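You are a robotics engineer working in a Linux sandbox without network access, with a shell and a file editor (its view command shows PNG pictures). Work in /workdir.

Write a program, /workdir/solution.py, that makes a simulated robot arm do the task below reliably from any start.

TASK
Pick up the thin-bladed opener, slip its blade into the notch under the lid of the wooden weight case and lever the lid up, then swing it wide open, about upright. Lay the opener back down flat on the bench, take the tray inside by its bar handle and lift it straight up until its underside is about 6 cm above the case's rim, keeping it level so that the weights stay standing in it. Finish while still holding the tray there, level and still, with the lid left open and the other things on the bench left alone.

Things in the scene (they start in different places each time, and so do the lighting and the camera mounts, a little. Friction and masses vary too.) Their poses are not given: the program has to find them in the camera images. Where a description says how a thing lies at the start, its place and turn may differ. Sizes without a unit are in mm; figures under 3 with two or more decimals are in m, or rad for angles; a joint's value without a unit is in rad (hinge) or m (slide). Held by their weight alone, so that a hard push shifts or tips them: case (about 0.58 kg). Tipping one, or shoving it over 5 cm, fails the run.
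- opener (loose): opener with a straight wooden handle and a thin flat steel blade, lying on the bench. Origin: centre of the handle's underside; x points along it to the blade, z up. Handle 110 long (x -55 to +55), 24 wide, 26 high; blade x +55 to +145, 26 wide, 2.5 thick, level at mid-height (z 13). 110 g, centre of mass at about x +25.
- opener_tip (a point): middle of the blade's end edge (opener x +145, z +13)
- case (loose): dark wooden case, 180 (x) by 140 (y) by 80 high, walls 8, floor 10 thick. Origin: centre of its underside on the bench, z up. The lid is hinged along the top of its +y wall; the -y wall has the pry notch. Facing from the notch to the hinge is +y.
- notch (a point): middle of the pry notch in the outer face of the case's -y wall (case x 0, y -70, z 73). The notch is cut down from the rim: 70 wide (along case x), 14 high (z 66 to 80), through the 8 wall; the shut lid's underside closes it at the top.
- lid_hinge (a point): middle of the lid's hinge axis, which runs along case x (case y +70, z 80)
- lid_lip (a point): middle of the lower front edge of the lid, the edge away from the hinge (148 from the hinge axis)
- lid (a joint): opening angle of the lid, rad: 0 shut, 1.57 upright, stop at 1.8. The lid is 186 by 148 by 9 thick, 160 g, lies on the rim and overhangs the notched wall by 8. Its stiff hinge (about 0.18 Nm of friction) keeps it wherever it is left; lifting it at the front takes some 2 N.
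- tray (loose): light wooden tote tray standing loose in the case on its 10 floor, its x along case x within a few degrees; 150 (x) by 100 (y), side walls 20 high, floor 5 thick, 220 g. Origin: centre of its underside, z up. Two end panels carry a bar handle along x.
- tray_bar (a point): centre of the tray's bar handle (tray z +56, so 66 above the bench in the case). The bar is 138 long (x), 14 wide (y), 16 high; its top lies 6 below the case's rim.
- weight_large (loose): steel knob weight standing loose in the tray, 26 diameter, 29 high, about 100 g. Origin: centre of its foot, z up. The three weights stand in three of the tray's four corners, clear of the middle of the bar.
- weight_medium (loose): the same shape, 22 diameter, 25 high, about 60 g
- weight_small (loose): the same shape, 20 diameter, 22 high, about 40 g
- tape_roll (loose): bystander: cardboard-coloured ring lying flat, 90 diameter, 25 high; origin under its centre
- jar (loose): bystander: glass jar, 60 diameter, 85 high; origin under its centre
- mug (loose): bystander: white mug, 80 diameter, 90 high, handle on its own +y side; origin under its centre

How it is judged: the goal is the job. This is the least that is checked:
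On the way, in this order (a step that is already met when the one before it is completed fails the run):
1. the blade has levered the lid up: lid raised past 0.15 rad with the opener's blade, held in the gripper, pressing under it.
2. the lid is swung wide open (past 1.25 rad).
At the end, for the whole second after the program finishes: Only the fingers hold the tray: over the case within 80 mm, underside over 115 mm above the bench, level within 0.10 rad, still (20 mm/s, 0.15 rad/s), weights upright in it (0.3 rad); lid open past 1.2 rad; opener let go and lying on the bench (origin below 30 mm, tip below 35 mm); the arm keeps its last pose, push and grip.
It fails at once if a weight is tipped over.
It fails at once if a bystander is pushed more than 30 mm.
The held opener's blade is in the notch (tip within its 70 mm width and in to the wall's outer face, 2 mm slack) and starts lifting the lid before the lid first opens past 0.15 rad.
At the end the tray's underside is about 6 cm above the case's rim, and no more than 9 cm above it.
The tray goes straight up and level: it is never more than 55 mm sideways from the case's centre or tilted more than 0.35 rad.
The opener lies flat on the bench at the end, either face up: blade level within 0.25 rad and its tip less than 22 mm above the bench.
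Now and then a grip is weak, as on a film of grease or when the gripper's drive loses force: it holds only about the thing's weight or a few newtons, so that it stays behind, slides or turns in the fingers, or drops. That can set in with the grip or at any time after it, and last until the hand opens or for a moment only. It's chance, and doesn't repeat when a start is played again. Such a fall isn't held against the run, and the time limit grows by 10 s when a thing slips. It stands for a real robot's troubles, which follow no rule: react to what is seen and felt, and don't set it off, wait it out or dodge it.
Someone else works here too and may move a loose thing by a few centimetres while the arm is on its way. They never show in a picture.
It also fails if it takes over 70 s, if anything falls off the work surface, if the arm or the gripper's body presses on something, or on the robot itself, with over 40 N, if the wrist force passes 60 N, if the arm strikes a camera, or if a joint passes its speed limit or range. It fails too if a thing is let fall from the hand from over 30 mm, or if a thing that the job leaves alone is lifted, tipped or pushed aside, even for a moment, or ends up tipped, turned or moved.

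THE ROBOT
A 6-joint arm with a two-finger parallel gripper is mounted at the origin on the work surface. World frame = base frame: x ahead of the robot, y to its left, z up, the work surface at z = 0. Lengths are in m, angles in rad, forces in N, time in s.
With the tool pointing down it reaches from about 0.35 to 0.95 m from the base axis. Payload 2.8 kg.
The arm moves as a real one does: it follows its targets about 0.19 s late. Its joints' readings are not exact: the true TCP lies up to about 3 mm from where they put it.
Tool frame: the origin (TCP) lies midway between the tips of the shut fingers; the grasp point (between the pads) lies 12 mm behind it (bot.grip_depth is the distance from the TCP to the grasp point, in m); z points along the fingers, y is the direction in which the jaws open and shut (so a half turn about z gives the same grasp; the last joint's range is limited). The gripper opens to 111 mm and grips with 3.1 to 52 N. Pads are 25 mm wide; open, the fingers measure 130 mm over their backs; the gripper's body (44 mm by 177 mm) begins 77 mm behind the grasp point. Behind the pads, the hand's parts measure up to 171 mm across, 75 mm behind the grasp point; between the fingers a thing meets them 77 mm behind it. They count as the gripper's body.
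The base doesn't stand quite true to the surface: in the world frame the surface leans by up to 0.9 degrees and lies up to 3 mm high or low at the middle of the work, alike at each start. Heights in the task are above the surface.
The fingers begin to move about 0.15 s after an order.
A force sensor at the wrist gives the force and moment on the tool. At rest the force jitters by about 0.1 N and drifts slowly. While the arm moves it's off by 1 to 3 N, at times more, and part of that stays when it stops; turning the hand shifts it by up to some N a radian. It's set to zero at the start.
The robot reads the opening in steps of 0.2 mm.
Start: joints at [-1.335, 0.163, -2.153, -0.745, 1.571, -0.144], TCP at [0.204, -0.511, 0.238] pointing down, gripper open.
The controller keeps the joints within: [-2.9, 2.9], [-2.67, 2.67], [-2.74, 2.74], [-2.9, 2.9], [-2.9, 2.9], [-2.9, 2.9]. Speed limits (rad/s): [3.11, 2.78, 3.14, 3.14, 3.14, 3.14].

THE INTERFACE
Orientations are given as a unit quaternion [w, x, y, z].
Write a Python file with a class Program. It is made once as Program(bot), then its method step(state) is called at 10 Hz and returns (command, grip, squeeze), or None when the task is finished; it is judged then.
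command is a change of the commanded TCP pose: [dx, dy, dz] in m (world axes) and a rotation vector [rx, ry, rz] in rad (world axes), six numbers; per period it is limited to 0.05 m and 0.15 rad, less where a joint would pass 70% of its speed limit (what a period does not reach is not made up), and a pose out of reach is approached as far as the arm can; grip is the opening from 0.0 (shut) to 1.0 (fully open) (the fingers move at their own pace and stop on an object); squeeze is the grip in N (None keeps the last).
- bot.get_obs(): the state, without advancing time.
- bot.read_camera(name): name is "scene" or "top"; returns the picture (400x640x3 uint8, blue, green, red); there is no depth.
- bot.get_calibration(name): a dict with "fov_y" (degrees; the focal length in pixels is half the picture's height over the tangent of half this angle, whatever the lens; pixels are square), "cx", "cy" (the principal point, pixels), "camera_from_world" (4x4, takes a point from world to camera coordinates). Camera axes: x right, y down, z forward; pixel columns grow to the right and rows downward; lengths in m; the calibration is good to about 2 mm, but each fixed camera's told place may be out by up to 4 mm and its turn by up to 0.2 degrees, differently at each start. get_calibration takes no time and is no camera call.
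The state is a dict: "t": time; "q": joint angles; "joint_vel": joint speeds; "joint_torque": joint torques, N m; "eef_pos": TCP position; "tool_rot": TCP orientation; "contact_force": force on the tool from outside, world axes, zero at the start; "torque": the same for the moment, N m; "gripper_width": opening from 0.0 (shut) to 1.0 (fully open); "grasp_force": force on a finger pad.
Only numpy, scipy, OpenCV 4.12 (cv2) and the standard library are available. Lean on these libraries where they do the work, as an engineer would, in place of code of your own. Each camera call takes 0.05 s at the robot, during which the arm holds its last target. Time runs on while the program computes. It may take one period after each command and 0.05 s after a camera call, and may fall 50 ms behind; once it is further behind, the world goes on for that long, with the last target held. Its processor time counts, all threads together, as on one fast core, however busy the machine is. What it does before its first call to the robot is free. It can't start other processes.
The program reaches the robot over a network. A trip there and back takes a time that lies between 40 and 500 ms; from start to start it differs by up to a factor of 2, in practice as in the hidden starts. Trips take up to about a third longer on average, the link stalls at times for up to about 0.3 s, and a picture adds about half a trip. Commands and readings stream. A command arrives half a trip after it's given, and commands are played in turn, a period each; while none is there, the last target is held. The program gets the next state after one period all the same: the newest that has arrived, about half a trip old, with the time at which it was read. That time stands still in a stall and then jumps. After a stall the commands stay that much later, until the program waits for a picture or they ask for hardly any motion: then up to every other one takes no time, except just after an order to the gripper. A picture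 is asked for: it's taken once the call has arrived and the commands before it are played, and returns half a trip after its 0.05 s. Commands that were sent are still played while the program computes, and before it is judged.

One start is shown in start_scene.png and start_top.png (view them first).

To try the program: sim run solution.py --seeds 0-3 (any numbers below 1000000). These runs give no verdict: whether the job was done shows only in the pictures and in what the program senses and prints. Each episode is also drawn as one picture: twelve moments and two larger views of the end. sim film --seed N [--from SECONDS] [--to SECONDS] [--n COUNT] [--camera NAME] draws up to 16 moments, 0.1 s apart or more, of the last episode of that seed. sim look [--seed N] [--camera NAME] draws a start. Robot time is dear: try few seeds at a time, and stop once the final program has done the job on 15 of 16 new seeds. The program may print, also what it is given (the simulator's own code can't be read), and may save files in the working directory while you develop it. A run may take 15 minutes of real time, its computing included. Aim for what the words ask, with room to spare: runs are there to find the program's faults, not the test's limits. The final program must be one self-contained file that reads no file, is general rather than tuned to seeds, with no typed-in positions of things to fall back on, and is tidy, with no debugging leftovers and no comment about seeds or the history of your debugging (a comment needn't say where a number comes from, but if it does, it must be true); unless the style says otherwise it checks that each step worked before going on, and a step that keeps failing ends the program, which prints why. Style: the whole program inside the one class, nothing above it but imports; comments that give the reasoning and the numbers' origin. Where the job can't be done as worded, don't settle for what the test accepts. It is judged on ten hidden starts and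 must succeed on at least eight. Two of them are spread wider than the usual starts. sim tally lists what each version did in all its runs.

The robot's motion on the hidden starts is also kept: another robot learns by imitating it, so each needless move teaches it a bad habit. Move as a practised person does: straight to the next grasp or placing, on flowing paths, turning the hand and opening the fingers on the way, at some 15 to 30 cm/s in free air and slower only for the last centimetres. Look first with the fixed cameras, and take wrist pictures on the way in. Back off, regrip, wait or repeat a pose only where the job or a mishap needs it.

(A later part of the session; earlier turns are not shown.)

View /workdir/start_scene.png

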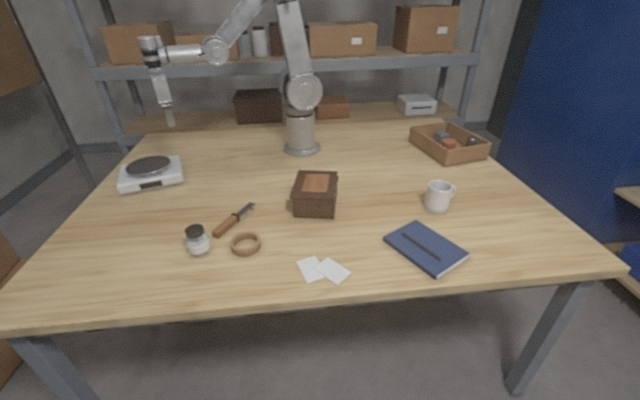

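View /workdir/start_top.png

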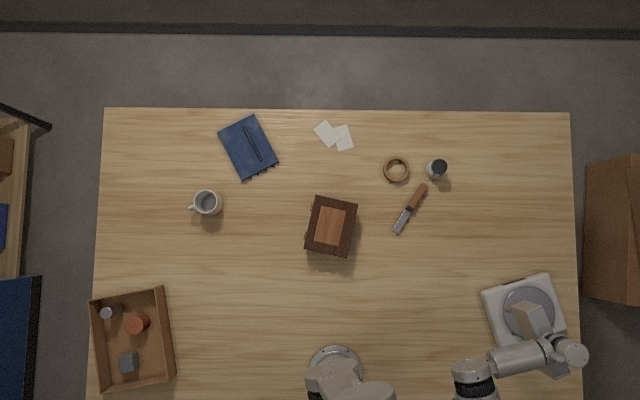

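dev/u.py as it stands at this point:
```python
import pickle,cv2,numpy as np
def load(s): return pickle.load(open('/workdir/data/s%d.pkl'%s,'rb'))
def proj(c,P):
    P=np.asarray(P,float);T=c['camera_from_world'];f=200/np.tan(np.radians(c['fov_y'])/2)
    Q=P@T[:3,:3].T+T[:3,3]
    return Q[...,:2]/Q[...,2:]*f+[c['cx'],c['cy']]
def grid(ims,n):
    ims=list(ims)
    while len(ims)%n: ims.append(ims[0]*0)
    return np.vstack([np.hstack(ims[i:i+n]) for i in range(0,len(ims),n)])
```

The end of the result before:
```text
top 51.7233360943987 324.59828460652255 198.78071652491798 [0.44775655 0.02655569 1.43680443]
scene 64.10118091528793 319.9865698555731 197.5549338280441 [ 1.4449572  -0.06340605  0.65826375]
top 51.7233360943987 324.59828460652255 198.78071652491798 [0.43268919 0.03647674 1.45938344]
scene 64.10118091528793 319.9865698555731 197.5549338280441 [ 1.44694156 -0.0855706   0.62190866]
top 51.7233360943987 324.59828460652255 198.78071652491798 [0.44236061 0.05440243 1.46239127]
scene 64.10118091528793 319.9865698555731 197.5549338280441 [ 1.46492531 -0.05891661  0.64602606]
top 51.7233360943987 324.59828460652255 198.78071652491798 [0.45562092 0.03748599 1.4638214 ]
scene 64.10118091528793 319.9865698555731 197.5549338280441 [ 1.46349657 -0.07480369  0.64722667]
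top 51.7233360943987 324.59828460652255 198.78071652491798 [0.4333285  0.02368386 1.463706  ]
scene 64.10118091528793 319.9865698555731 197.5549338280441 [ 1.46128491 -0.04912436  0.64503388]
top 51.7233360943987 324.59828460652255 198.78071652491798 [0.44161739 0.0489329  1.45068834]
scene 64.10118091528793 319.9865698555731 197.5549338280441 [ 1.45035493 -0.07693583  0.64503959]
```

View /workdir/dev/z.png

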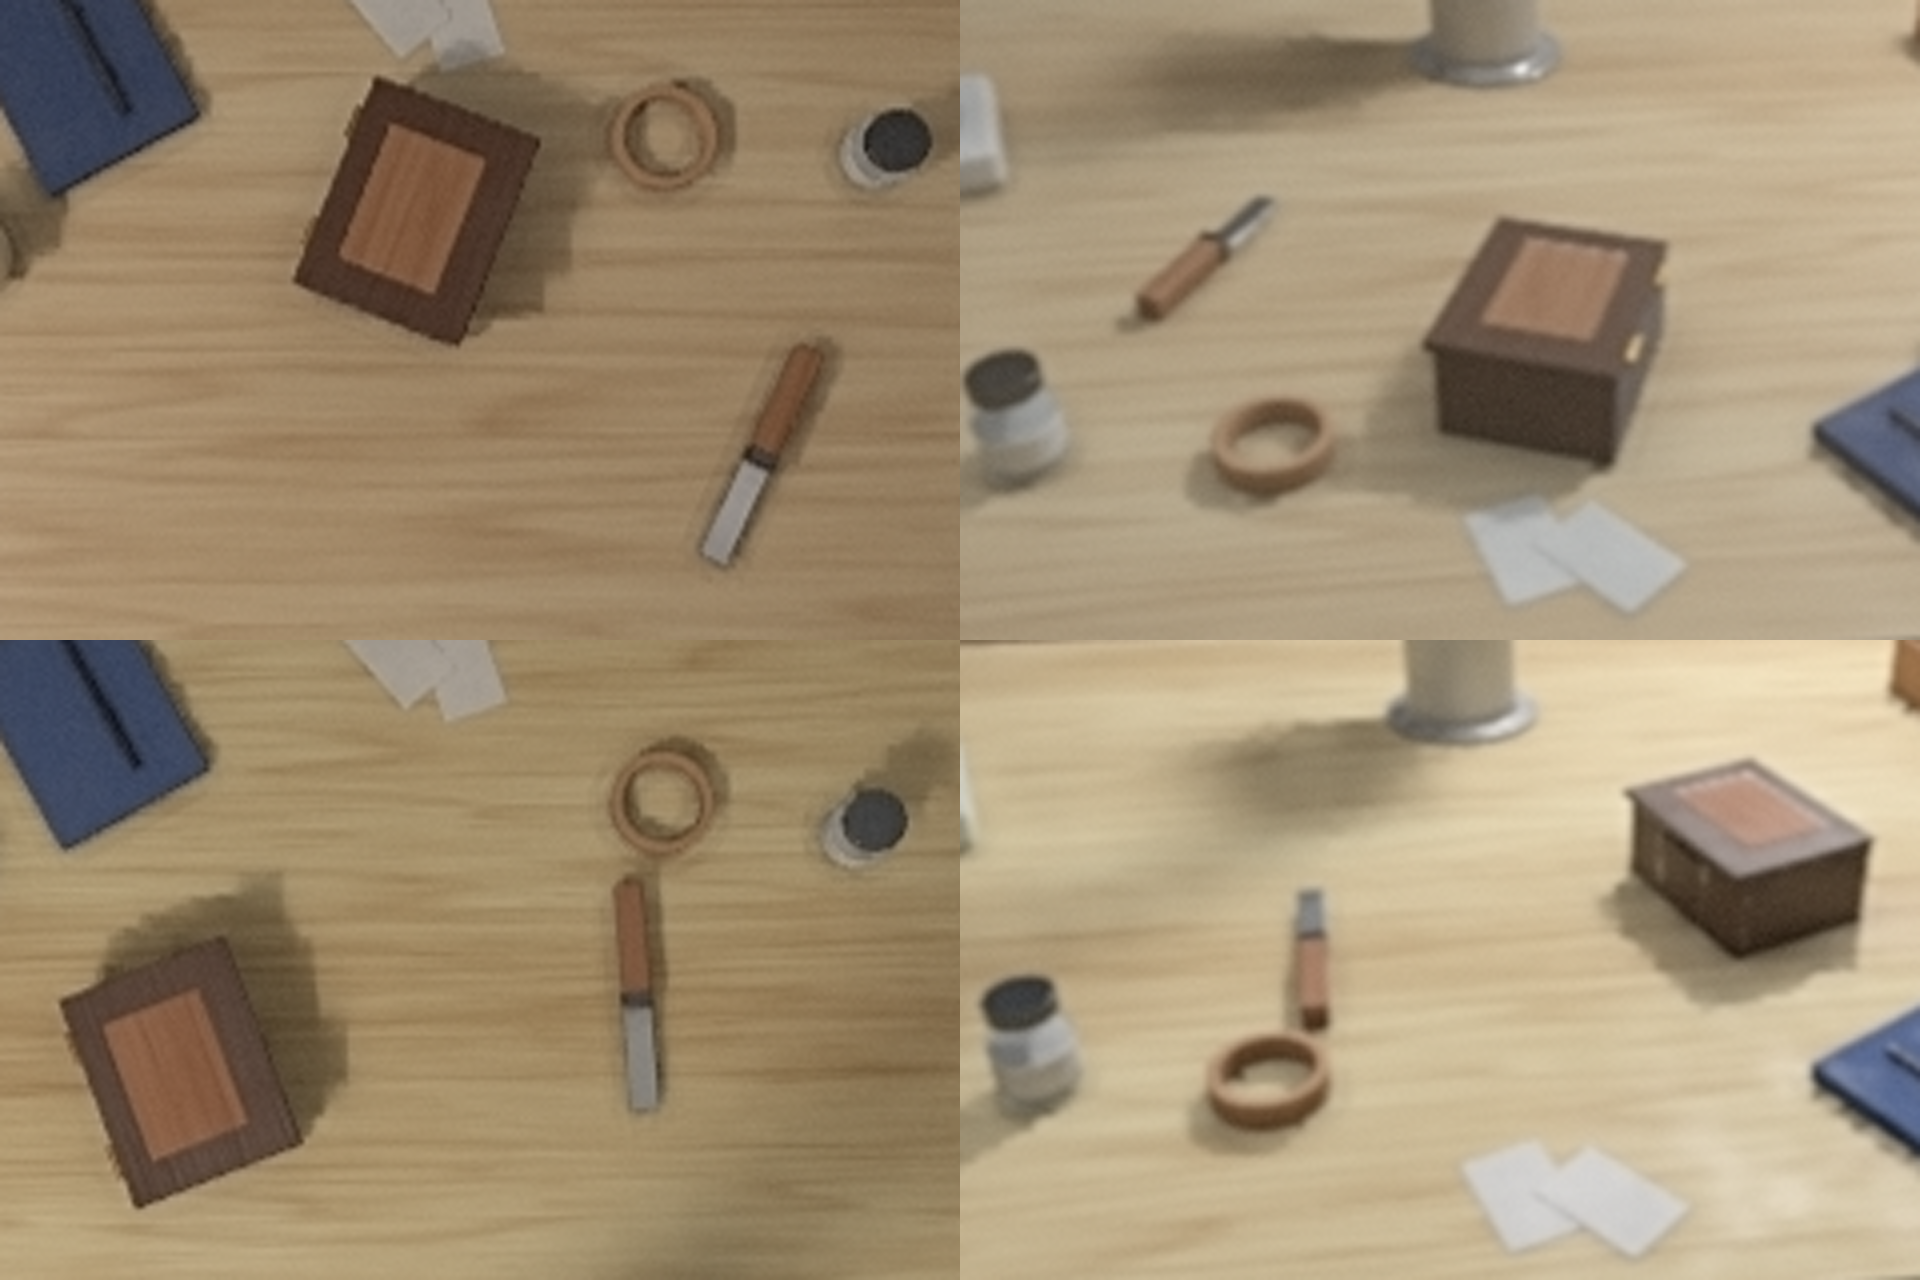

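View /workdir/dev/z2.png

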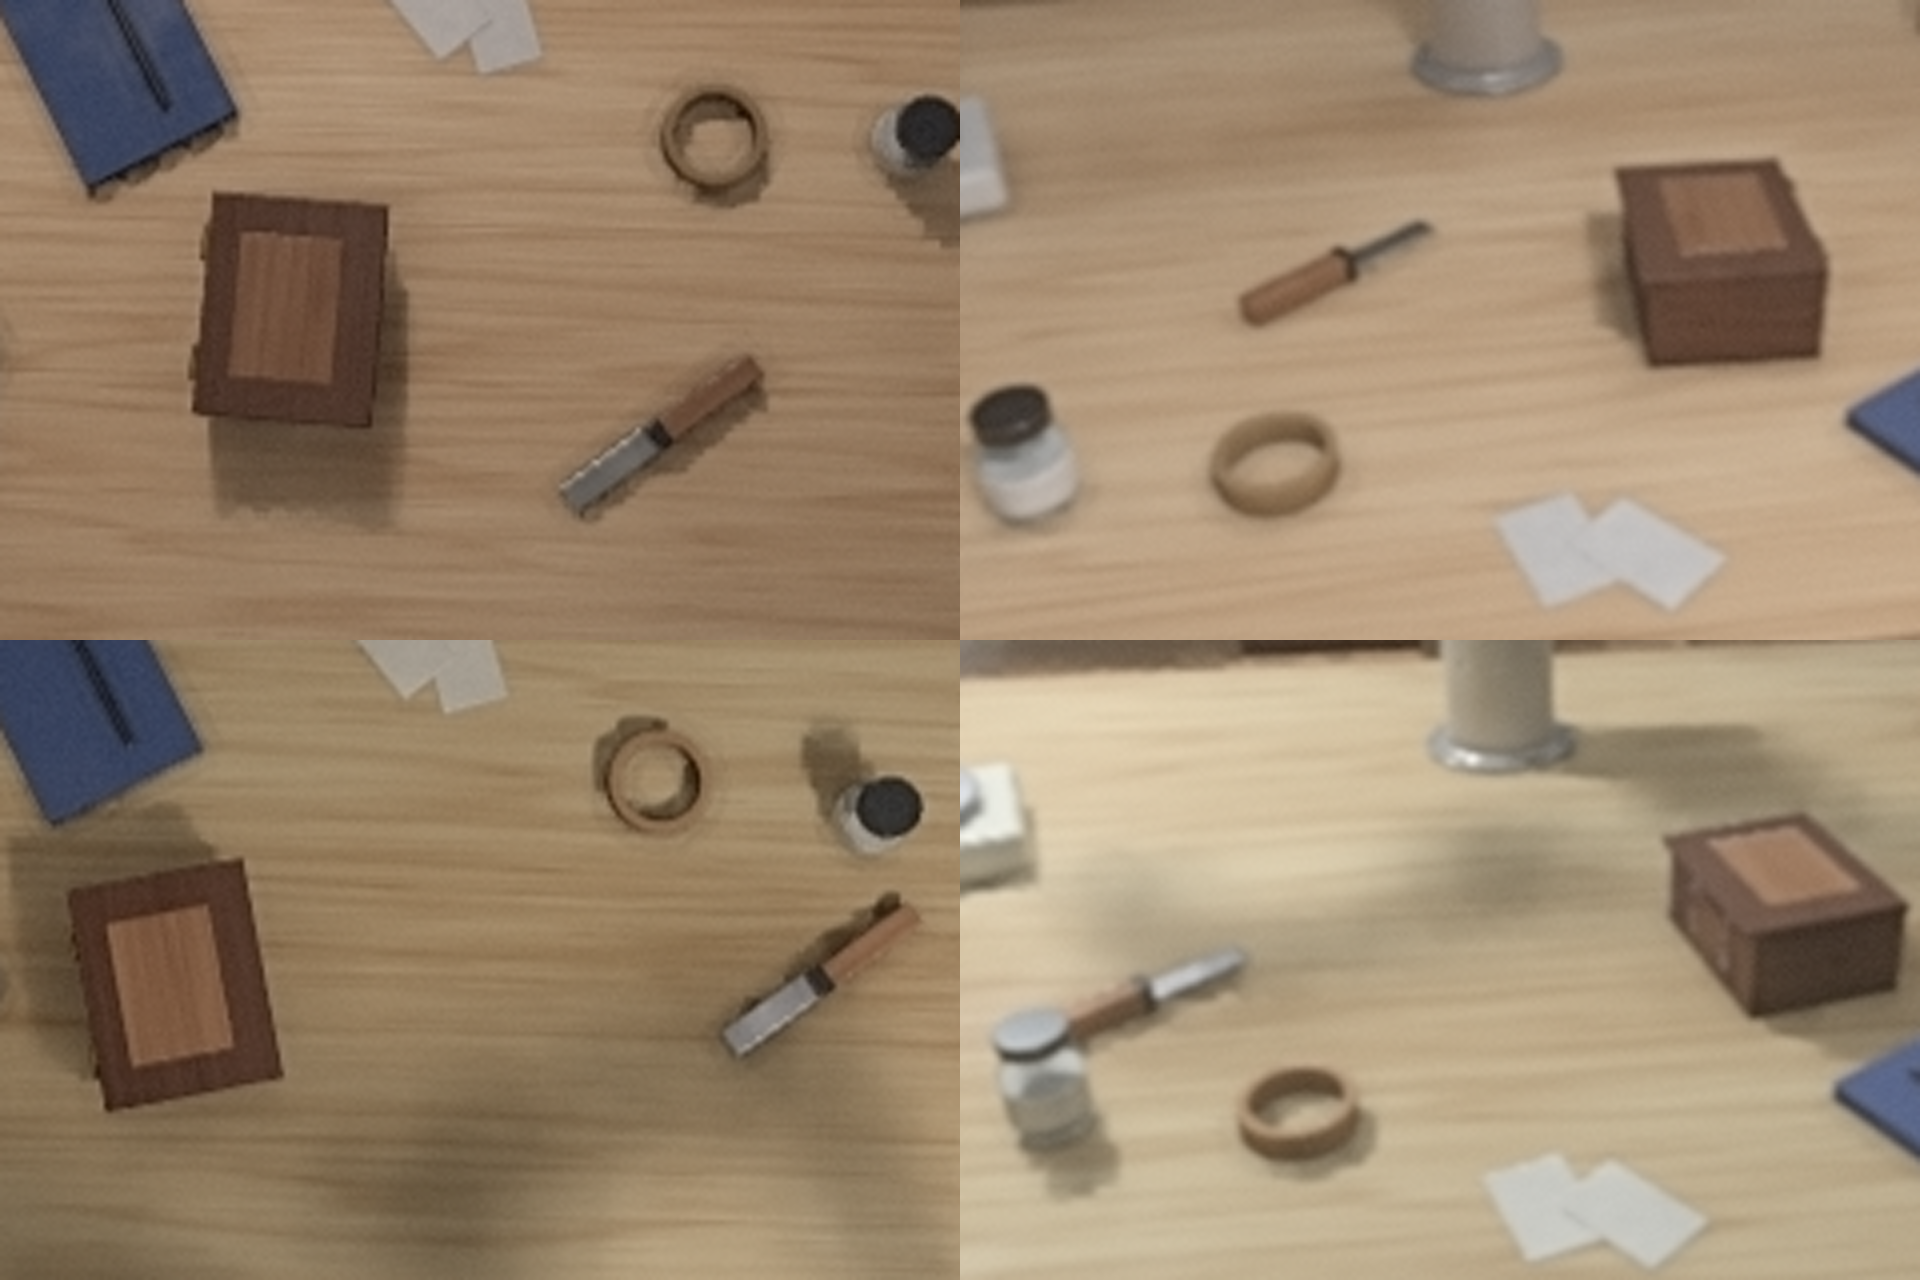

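```bash
cd /workdir/dev; python3 - <<'E'
from u import *
o=[]
for s in (0,1,6,7,8,11):
  d=load(s)
  for n,sl in (('top',np.s_[130:290,220:460]),('scene',np.s_[130:290,170:410])):
    a=cv2.GaussianBlur(d['im'][n][0].astype(np.float32),(0,0),0.7)[sl]
    L=np.log(a+4);L-=np.median(L.reshape(-1,3),0)
    red=L[...,2]-L[...,1];grey=L[...,0]-(L[...,2]+L[...,1])/2;lum=L.mean(2)
    o+=[np.clip(128+x,0,255).astype(np.uint8) for x in (red*400,grey*300,lum*100)]
cv2.imwrite('z.png',cv2.resize(grid(o,6),None,fx=1.35,fy=1.35))
E
```

View /workdir/dev/z.png

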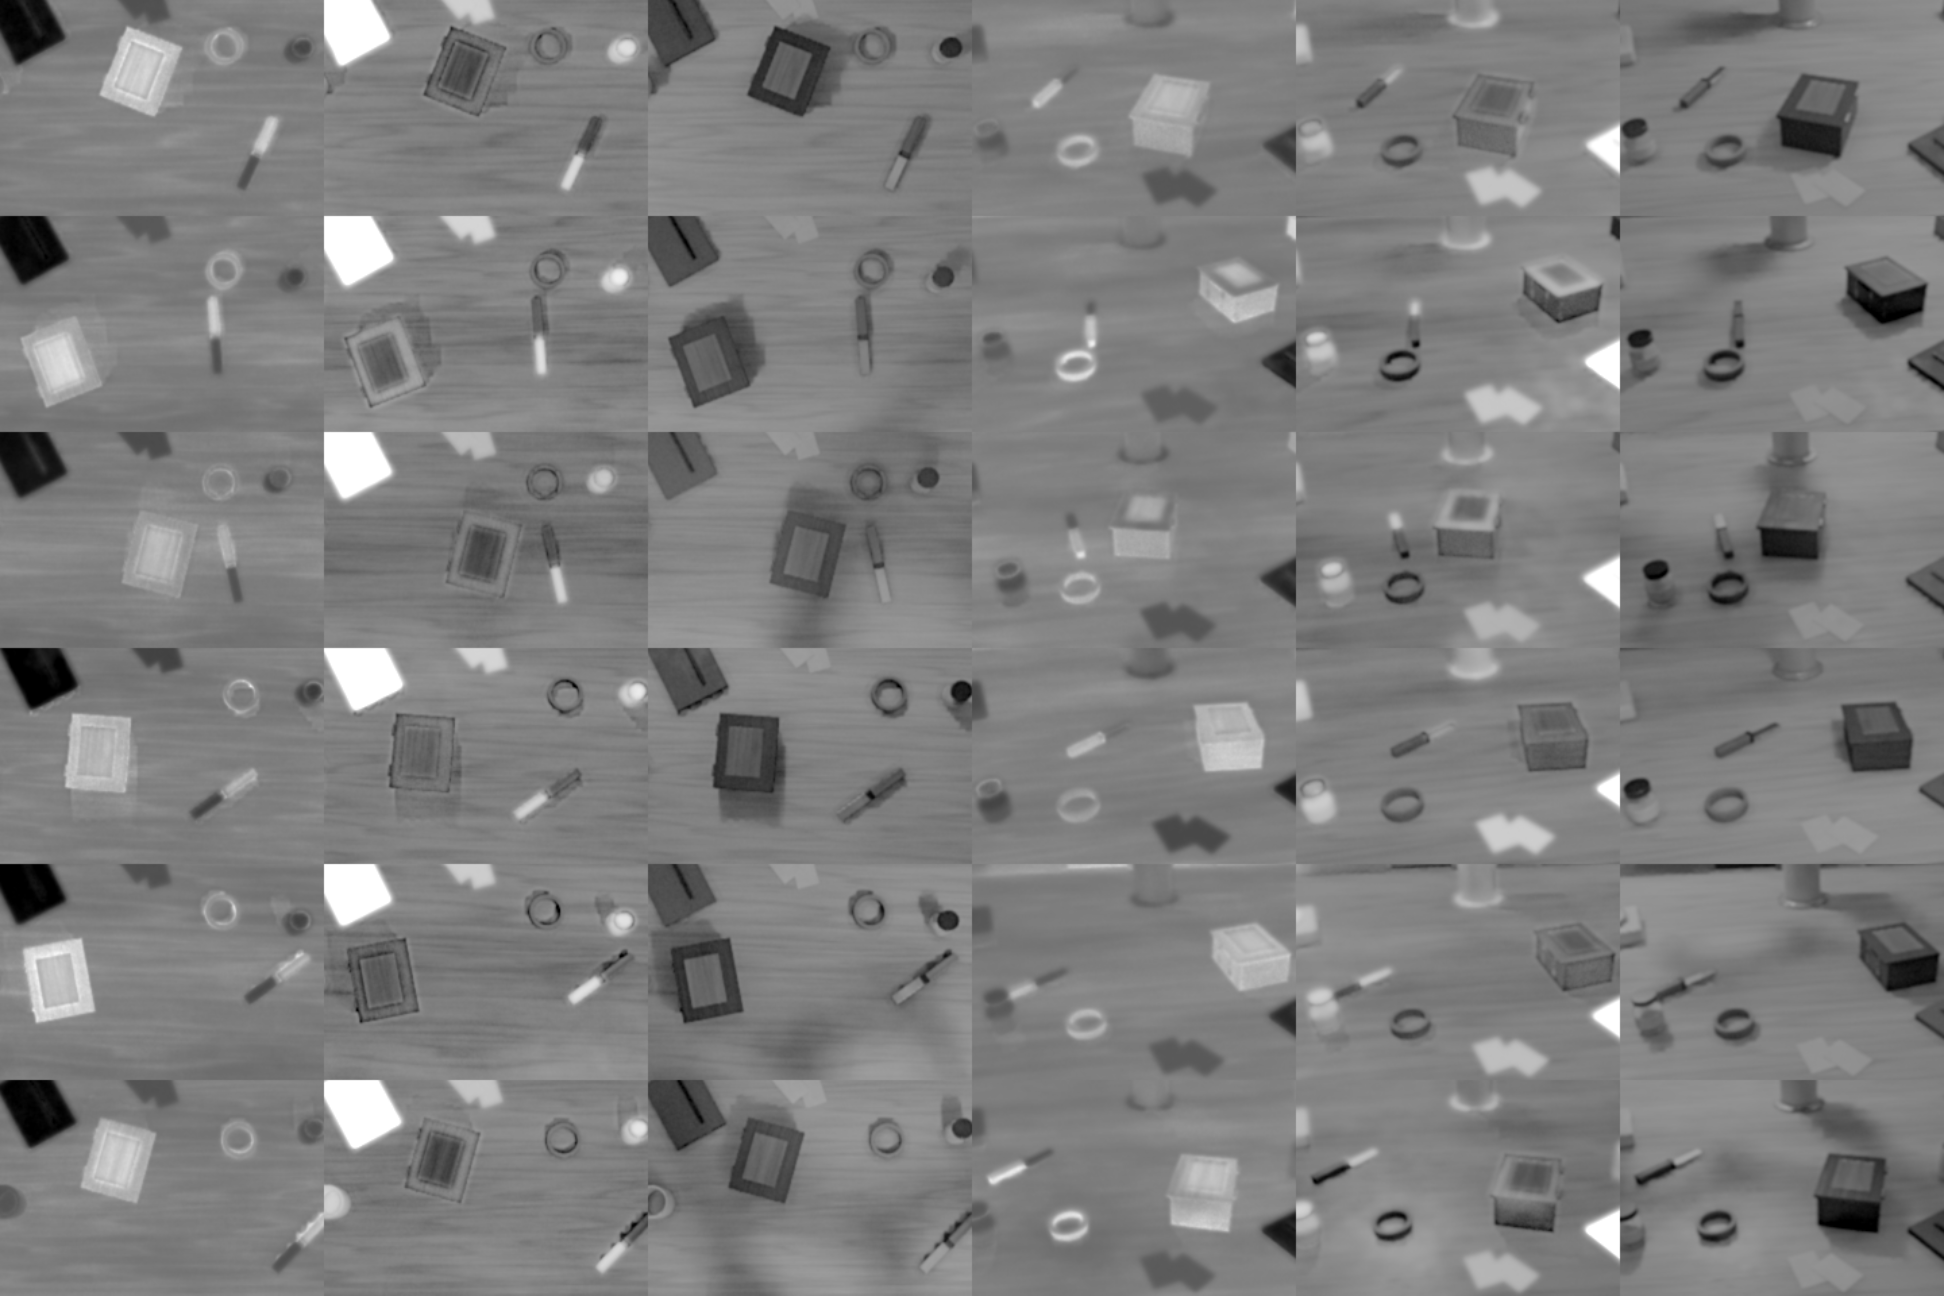

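```bash
cd /workdir/dev; cat > touch.py <<'E'
import numpy as np, pickle, os
from scipy.spatial.transform import Rotation as Ro
class Program:
    def __init__(s,bot):
        s.bot=bot; s.st=bot.get_obs(); s.p=s.st['eef_pos'].copy()
        s.R=Ro.from_quat(s.st['tool_rot'],scalar_first=True); s.log=[]; s.ims=[]; s.g=s.run()
    def go(s,p,yaw,T):
        R=Ro.from_euler('z',yaw)*Ro.from_euler('x',np.pi)
        d=np.r_[np.array(p)-s.p,(R*s.R.inv()).as_rotvec()]; n=int(T*10)
        u=np.linspace(0,1,n+1);u=u*u*(3-2*u)
        for k in np.diff(u): yield d*k
    def run(s):
        for i,(x,y,yaw) in enumerate([(.45,-.32,0),(.62,-.40,0),(.80,-.22,0),(.80,.02,0),(.50,0,0),(.48,.28,0)]):
            yield from s.go([x,y,.14],yaw,1.8)
            if i==4: s.ims.append((s.st,{n:(s.bot.read_camera(n),s.bot.get_calibration(n)) for n in('top','scene')}))
            yield from s.go([x,y,.013],yaw,1.0)
            for k in range(4): yield np.zeros(6)
            f0=s.st['contact_force'][2]; rec=[]
            for k in range(60):
                yield np.array([0,0,-.0006,0,0,0])
                rec.append((s.st['eef_pos'][2],s.st['contact_force'][2]-f0))
                if rec[-1][1]>4: break
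            print(x,y,np.round(s.st['eef_pos'],4),[(round(float(a)*1000,2),round(float(b),1)) for a,b in rec[-4:]])
            yield from s.go([x,y,.14],yaw,.9)
        pickle.dump((s.log,s.ims),open('/workdir/dev/touch%d.pkl'%os.getpid(),'wb'))
    def step(s,st):
        s.st=st; d=next(s.g,None)
        if d is None: return None
        s.p=s.p+d[:3]; s.R=Ro.from_rotvec(d[3:])*s.R; s.log.append((st,s.p))
        return d,0.0,20
E
python3 - <<'E'
from u import *
o=[]
for s in range(20):
    d=load(s);im=d['im']['top'][0].copy()
    for x,y in [(.45,-.32),(.62,-.40),(.80,-.22),(.80,.02),(.50,0),(.48,.28)]:
        cv2.circle(im,tuple(int(v) for v in proj(d['cal']['top'],[x,y,0])),8,(0,0,255))
    cv2.putText(im,str(s),(170,130),0,.7,(255,255,255))
    o.append(im[100:310,160:500])
cv2.imwrite('z.png',grid(o,5))
E
```

View /workdir/dev/z.png

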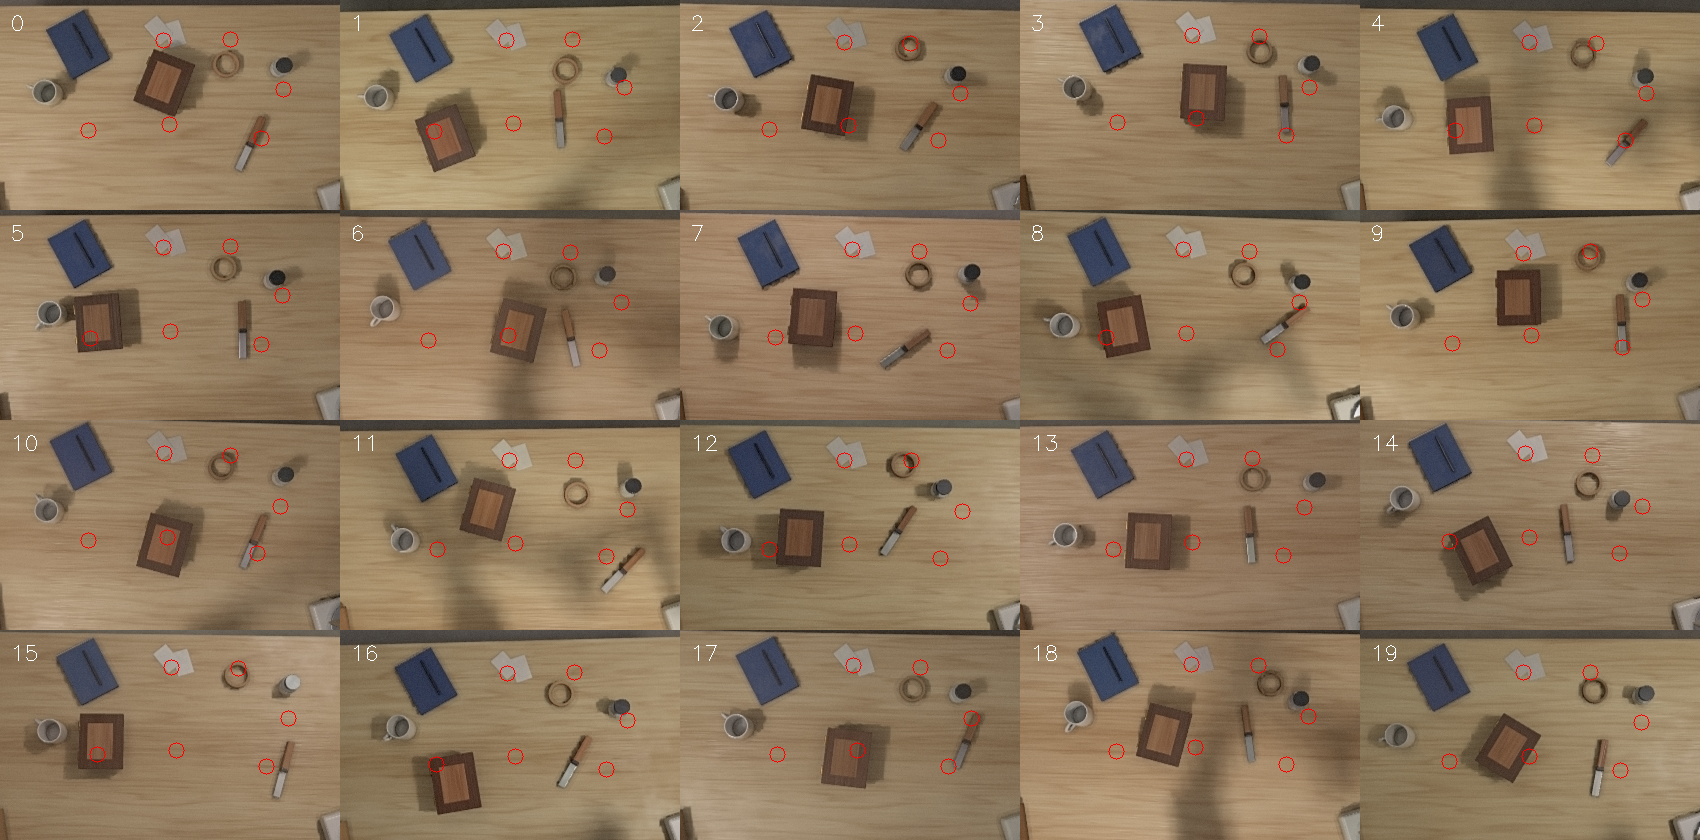

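```bash
cd /workdir; sed -i 's/enumerate(\[.*\]):/enumerate([(.50,-.52,0),(.36,-.15,0),(.53,-.08,0),(.73,-.03,0),(.36,.25,0)]):/; s/i==4/i==2/' dev/touch.py; sim run dev/touch.py --seeds 4,5,13; ls dev pics
```

```text
seed 4: ran (33.73 s)
  peaks (forces smoothed over 0.04 s; joint_speed as a share of its limit): {'wrist_N': 58.37, 'joint_speed': 0.49}
  printed:
    0.5 -0.52 [ 0.5006 -0.52    0.0029] [(4.57, -0.6), (4.03, -0.6), (3.4, -0.1), (2.91, 5.7)]
    0.36 -0.15 [ 0.3619 -0.1512  0.0024] [(4.19, 0.1), (3.56, -0.4), (2.95, -0.4), (2.39, 5.2)]
    0.53 -0.08 [ 0.5321 -0.0806  0.0015] [(3.04, 0.7), (2.41, 0.5), (1.86, -0.1), (1.52, 18.3)]
    0.73 -0.03 [ 0.732  -0.0305  0.0009] [(2.46, -0.3), (1.87, -0.3), (1.28, 0.2), (0.91, 15.1)]
    0.36 0.25 [3.619e-01 2.489e-01 3.000e-04] [(1.87, 0.0), (1.27, 0.5), (0.64, 0.1), (0.27, 12.4)]
seed 5: ran (33.63 s)
  peaks (forces smoothed over 0.04 s; joint_speed as a share of its limit): {'wrist_N': 53.57, 'joint_speed': 0.49}
  printed:
    0.5 -0.52 [ 0.5007 -0.52    0.0029] [(4.56, -0.1), (3.95, -0.2), (3.33, 0.4), (2.91, 11.3)]
    0.36 -0.15 [ 0.3619 -0.1512  0.0024] [(4.1, -0.1), (3.47, 0.0), (2.91, 0.2), (2.38, 8.6)]
    0.53 -0.08 [ 0.532  -0.0809  0.0015] [(3.04, -0.4), (2.42, 0.0), (1.86, 0.5), (1.52, 18.3)]
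    0.73 -0.03 [ 0.732  -0.0305  0.0009] [(2.44, -0.4), (1.83, -0.5), (1.22, -0.3), (0.91, 15.5)]
    0.36 0.25 [3.619e-01 2.490e-01 2.000e-04] [(1.86, 0.1), (1.24, 0.1), (0.65, 0.5), (0.24, 13.9)]
seed 13: stopped at 31.72 s: the force at the wrist passed 60 N (31.72 s)
  peaks (forces smoothed over 0.04 s; joint_speed as a share of its limit): {'wrist_N': 61.94, 'joint_speed': 0.49}; upsets: ['opener was moved 32 mm at 15.1 s']
  printed:
    0.5 -0.52 [ 0.5007 -0.52    0.0028] [(4.19, 0.1), (3.57, 0.2), (2.96, 0.5), (2.84, 19.1)]
    0.36 -0.15 [ 0.362  -0.1512  0.0023] [(3.77, 0.8), (3.17, 0.3), (2.54, 0.5), (2.32, 19.3)]
    0.53 -0.08 [ 0.532  -0.0812  0.0015] [(3.16, 0.4), (2.55, 0.7), (1.95, 0.7), (1.5, 14.6)]
    0.73 -0.03 [ 0.732  -0.0305  0.0009] [(2.41, 0.4), (1.81, 0.4), (1.24, 0.7), (0.9, 16.9)]
    0.36 0.25 [3.619e-01 2.490e-01 2.000e-04] [(1.77, -0.1), (1.2, -0.2), (0.62, -0.1), (0.22, 14.7)]
seed 4 drawn, picture: /workdir/pics/film_23_4.png
seed 5 drawn, picture: /workdir/pics/film_23_5.png
seed 13 drawn, picture: /workdir/pics/film_23_13.png
3 run
dev:
cap.log
cap.py
m_scene.png
m_top.png
touch.py
touch4739.pkl
touch4740.pkl
u.py
z.png
z2.png

pics:
film_23_13.png
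film_23_4.png
film_23_5.png
look_1.png
look_2.png
look_3.png
look_4.png
```

```bash
cd /workdir/dev; cat >> u.py <<'E'
def plot(series,fn,w=1800,h=230):
    o=[]
    for name,t,Y in series:
        Y=np.array(Y,float).reshape(len(t),-1);t=np.array(t);im=np.full((h,w,3),255,np.uint8)
        lo,hi=np.nanmin(Y),np.nanmax(Y);hi+=1e-9
        X=lambda t_:60+(t_-t[0])/(t[-1]-t[0])*(w-70)
        for k in np.arange(np.ceil(t[0]),t[-1]):
            cv2.line(im,(int(X(k)),0),(int(X(k)),h),(225,)*3);cv2.putText(im,'%d'%k,(int(X(k)),h-2),0,.35,(0,0,0))
        for v in np.linspace(lo,hi,5):
            y=int(h-15-(v-lo)/(hi-lo)*(h-30));cv2.line(im,(60,y),(w,y),(225,)*3);cv2.putText(im,'%.3g'%v,(0,y+4),0,.4,(0,0,0))
        for j in range(Y.shape[1]):
            cv2.polylines(im,[np.c_[X(t),h-15-(Y[:,j]-lo)/(hi-lo)*(h-30)].astype(np.int32)],0,[(0,0,255),(0,160,0),(255,0,0),(0,0,0),(200,0,200),(0,180,180)][j])
        cv2.putText(im,name,(70,14),0,.5,(0,0,0));o.append(im)
    cv2.imwrite(fn,np.vstack(o))
E
python3 - <<'E'
from u import *
A=np.array([[.5,-.52,2.95],[.362,-.151,2.42],[.532,-.081,1.62],[.732,-.03,.98],[.362,.249,.33]])
M=np.c_[np.ones(5),A[:,:2]];c=np.linalg.lstsq(M,A[:,2])[0];print(c,M@c-A[:,2])
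log,ims=pickle.load(open('touch4739.pkl','rb'))
g=lambda k:np.array([s[k] for s,p in log]);t=g('t');P=np.array([p for s,p in log])
plot([('pos',t,g('eef_pos')),('err',t,np.clip(g('eef_pos')-P,-.005,.005)),('F',t,np.clip(g('contact_force'),-5,5)),('T',t,np.clip(g('torque'),-.5,.5)),('w',t,g('gripper_width')),('gf',t,g('grasp_force')),('dt',t[1:],np.diff(t))],'z.png')
print(g('gripper_width')[:16])
a=ims[0][1]
cv2.imwrite('z2.png',cv2.resize(np.hstack([a['top'][0][100:400,200:500],a['scene'][0][:300,150:450]]),None,fx=3,fy=3,interpolation=2))
E
```

View /workdir/dev/z.png

View /workdir/dev/z2.png

View /workdir/pics/film_23_13.png

```text
[ 2.17921727 -1.84049239 -3.72056047] [ 0.24366252 -0.34523635 -0.11855929 -0.03640635  0.25653947]
[0.99983778 0.99983778 0.99784607 0.92415285 0.81660058 0.7070566
 0.59552091 0.48398522 0.37444124 0.26290555 0.15136986 0.04182588
 0.00597513 0.00398342 0.00398342 0.00398342]
```

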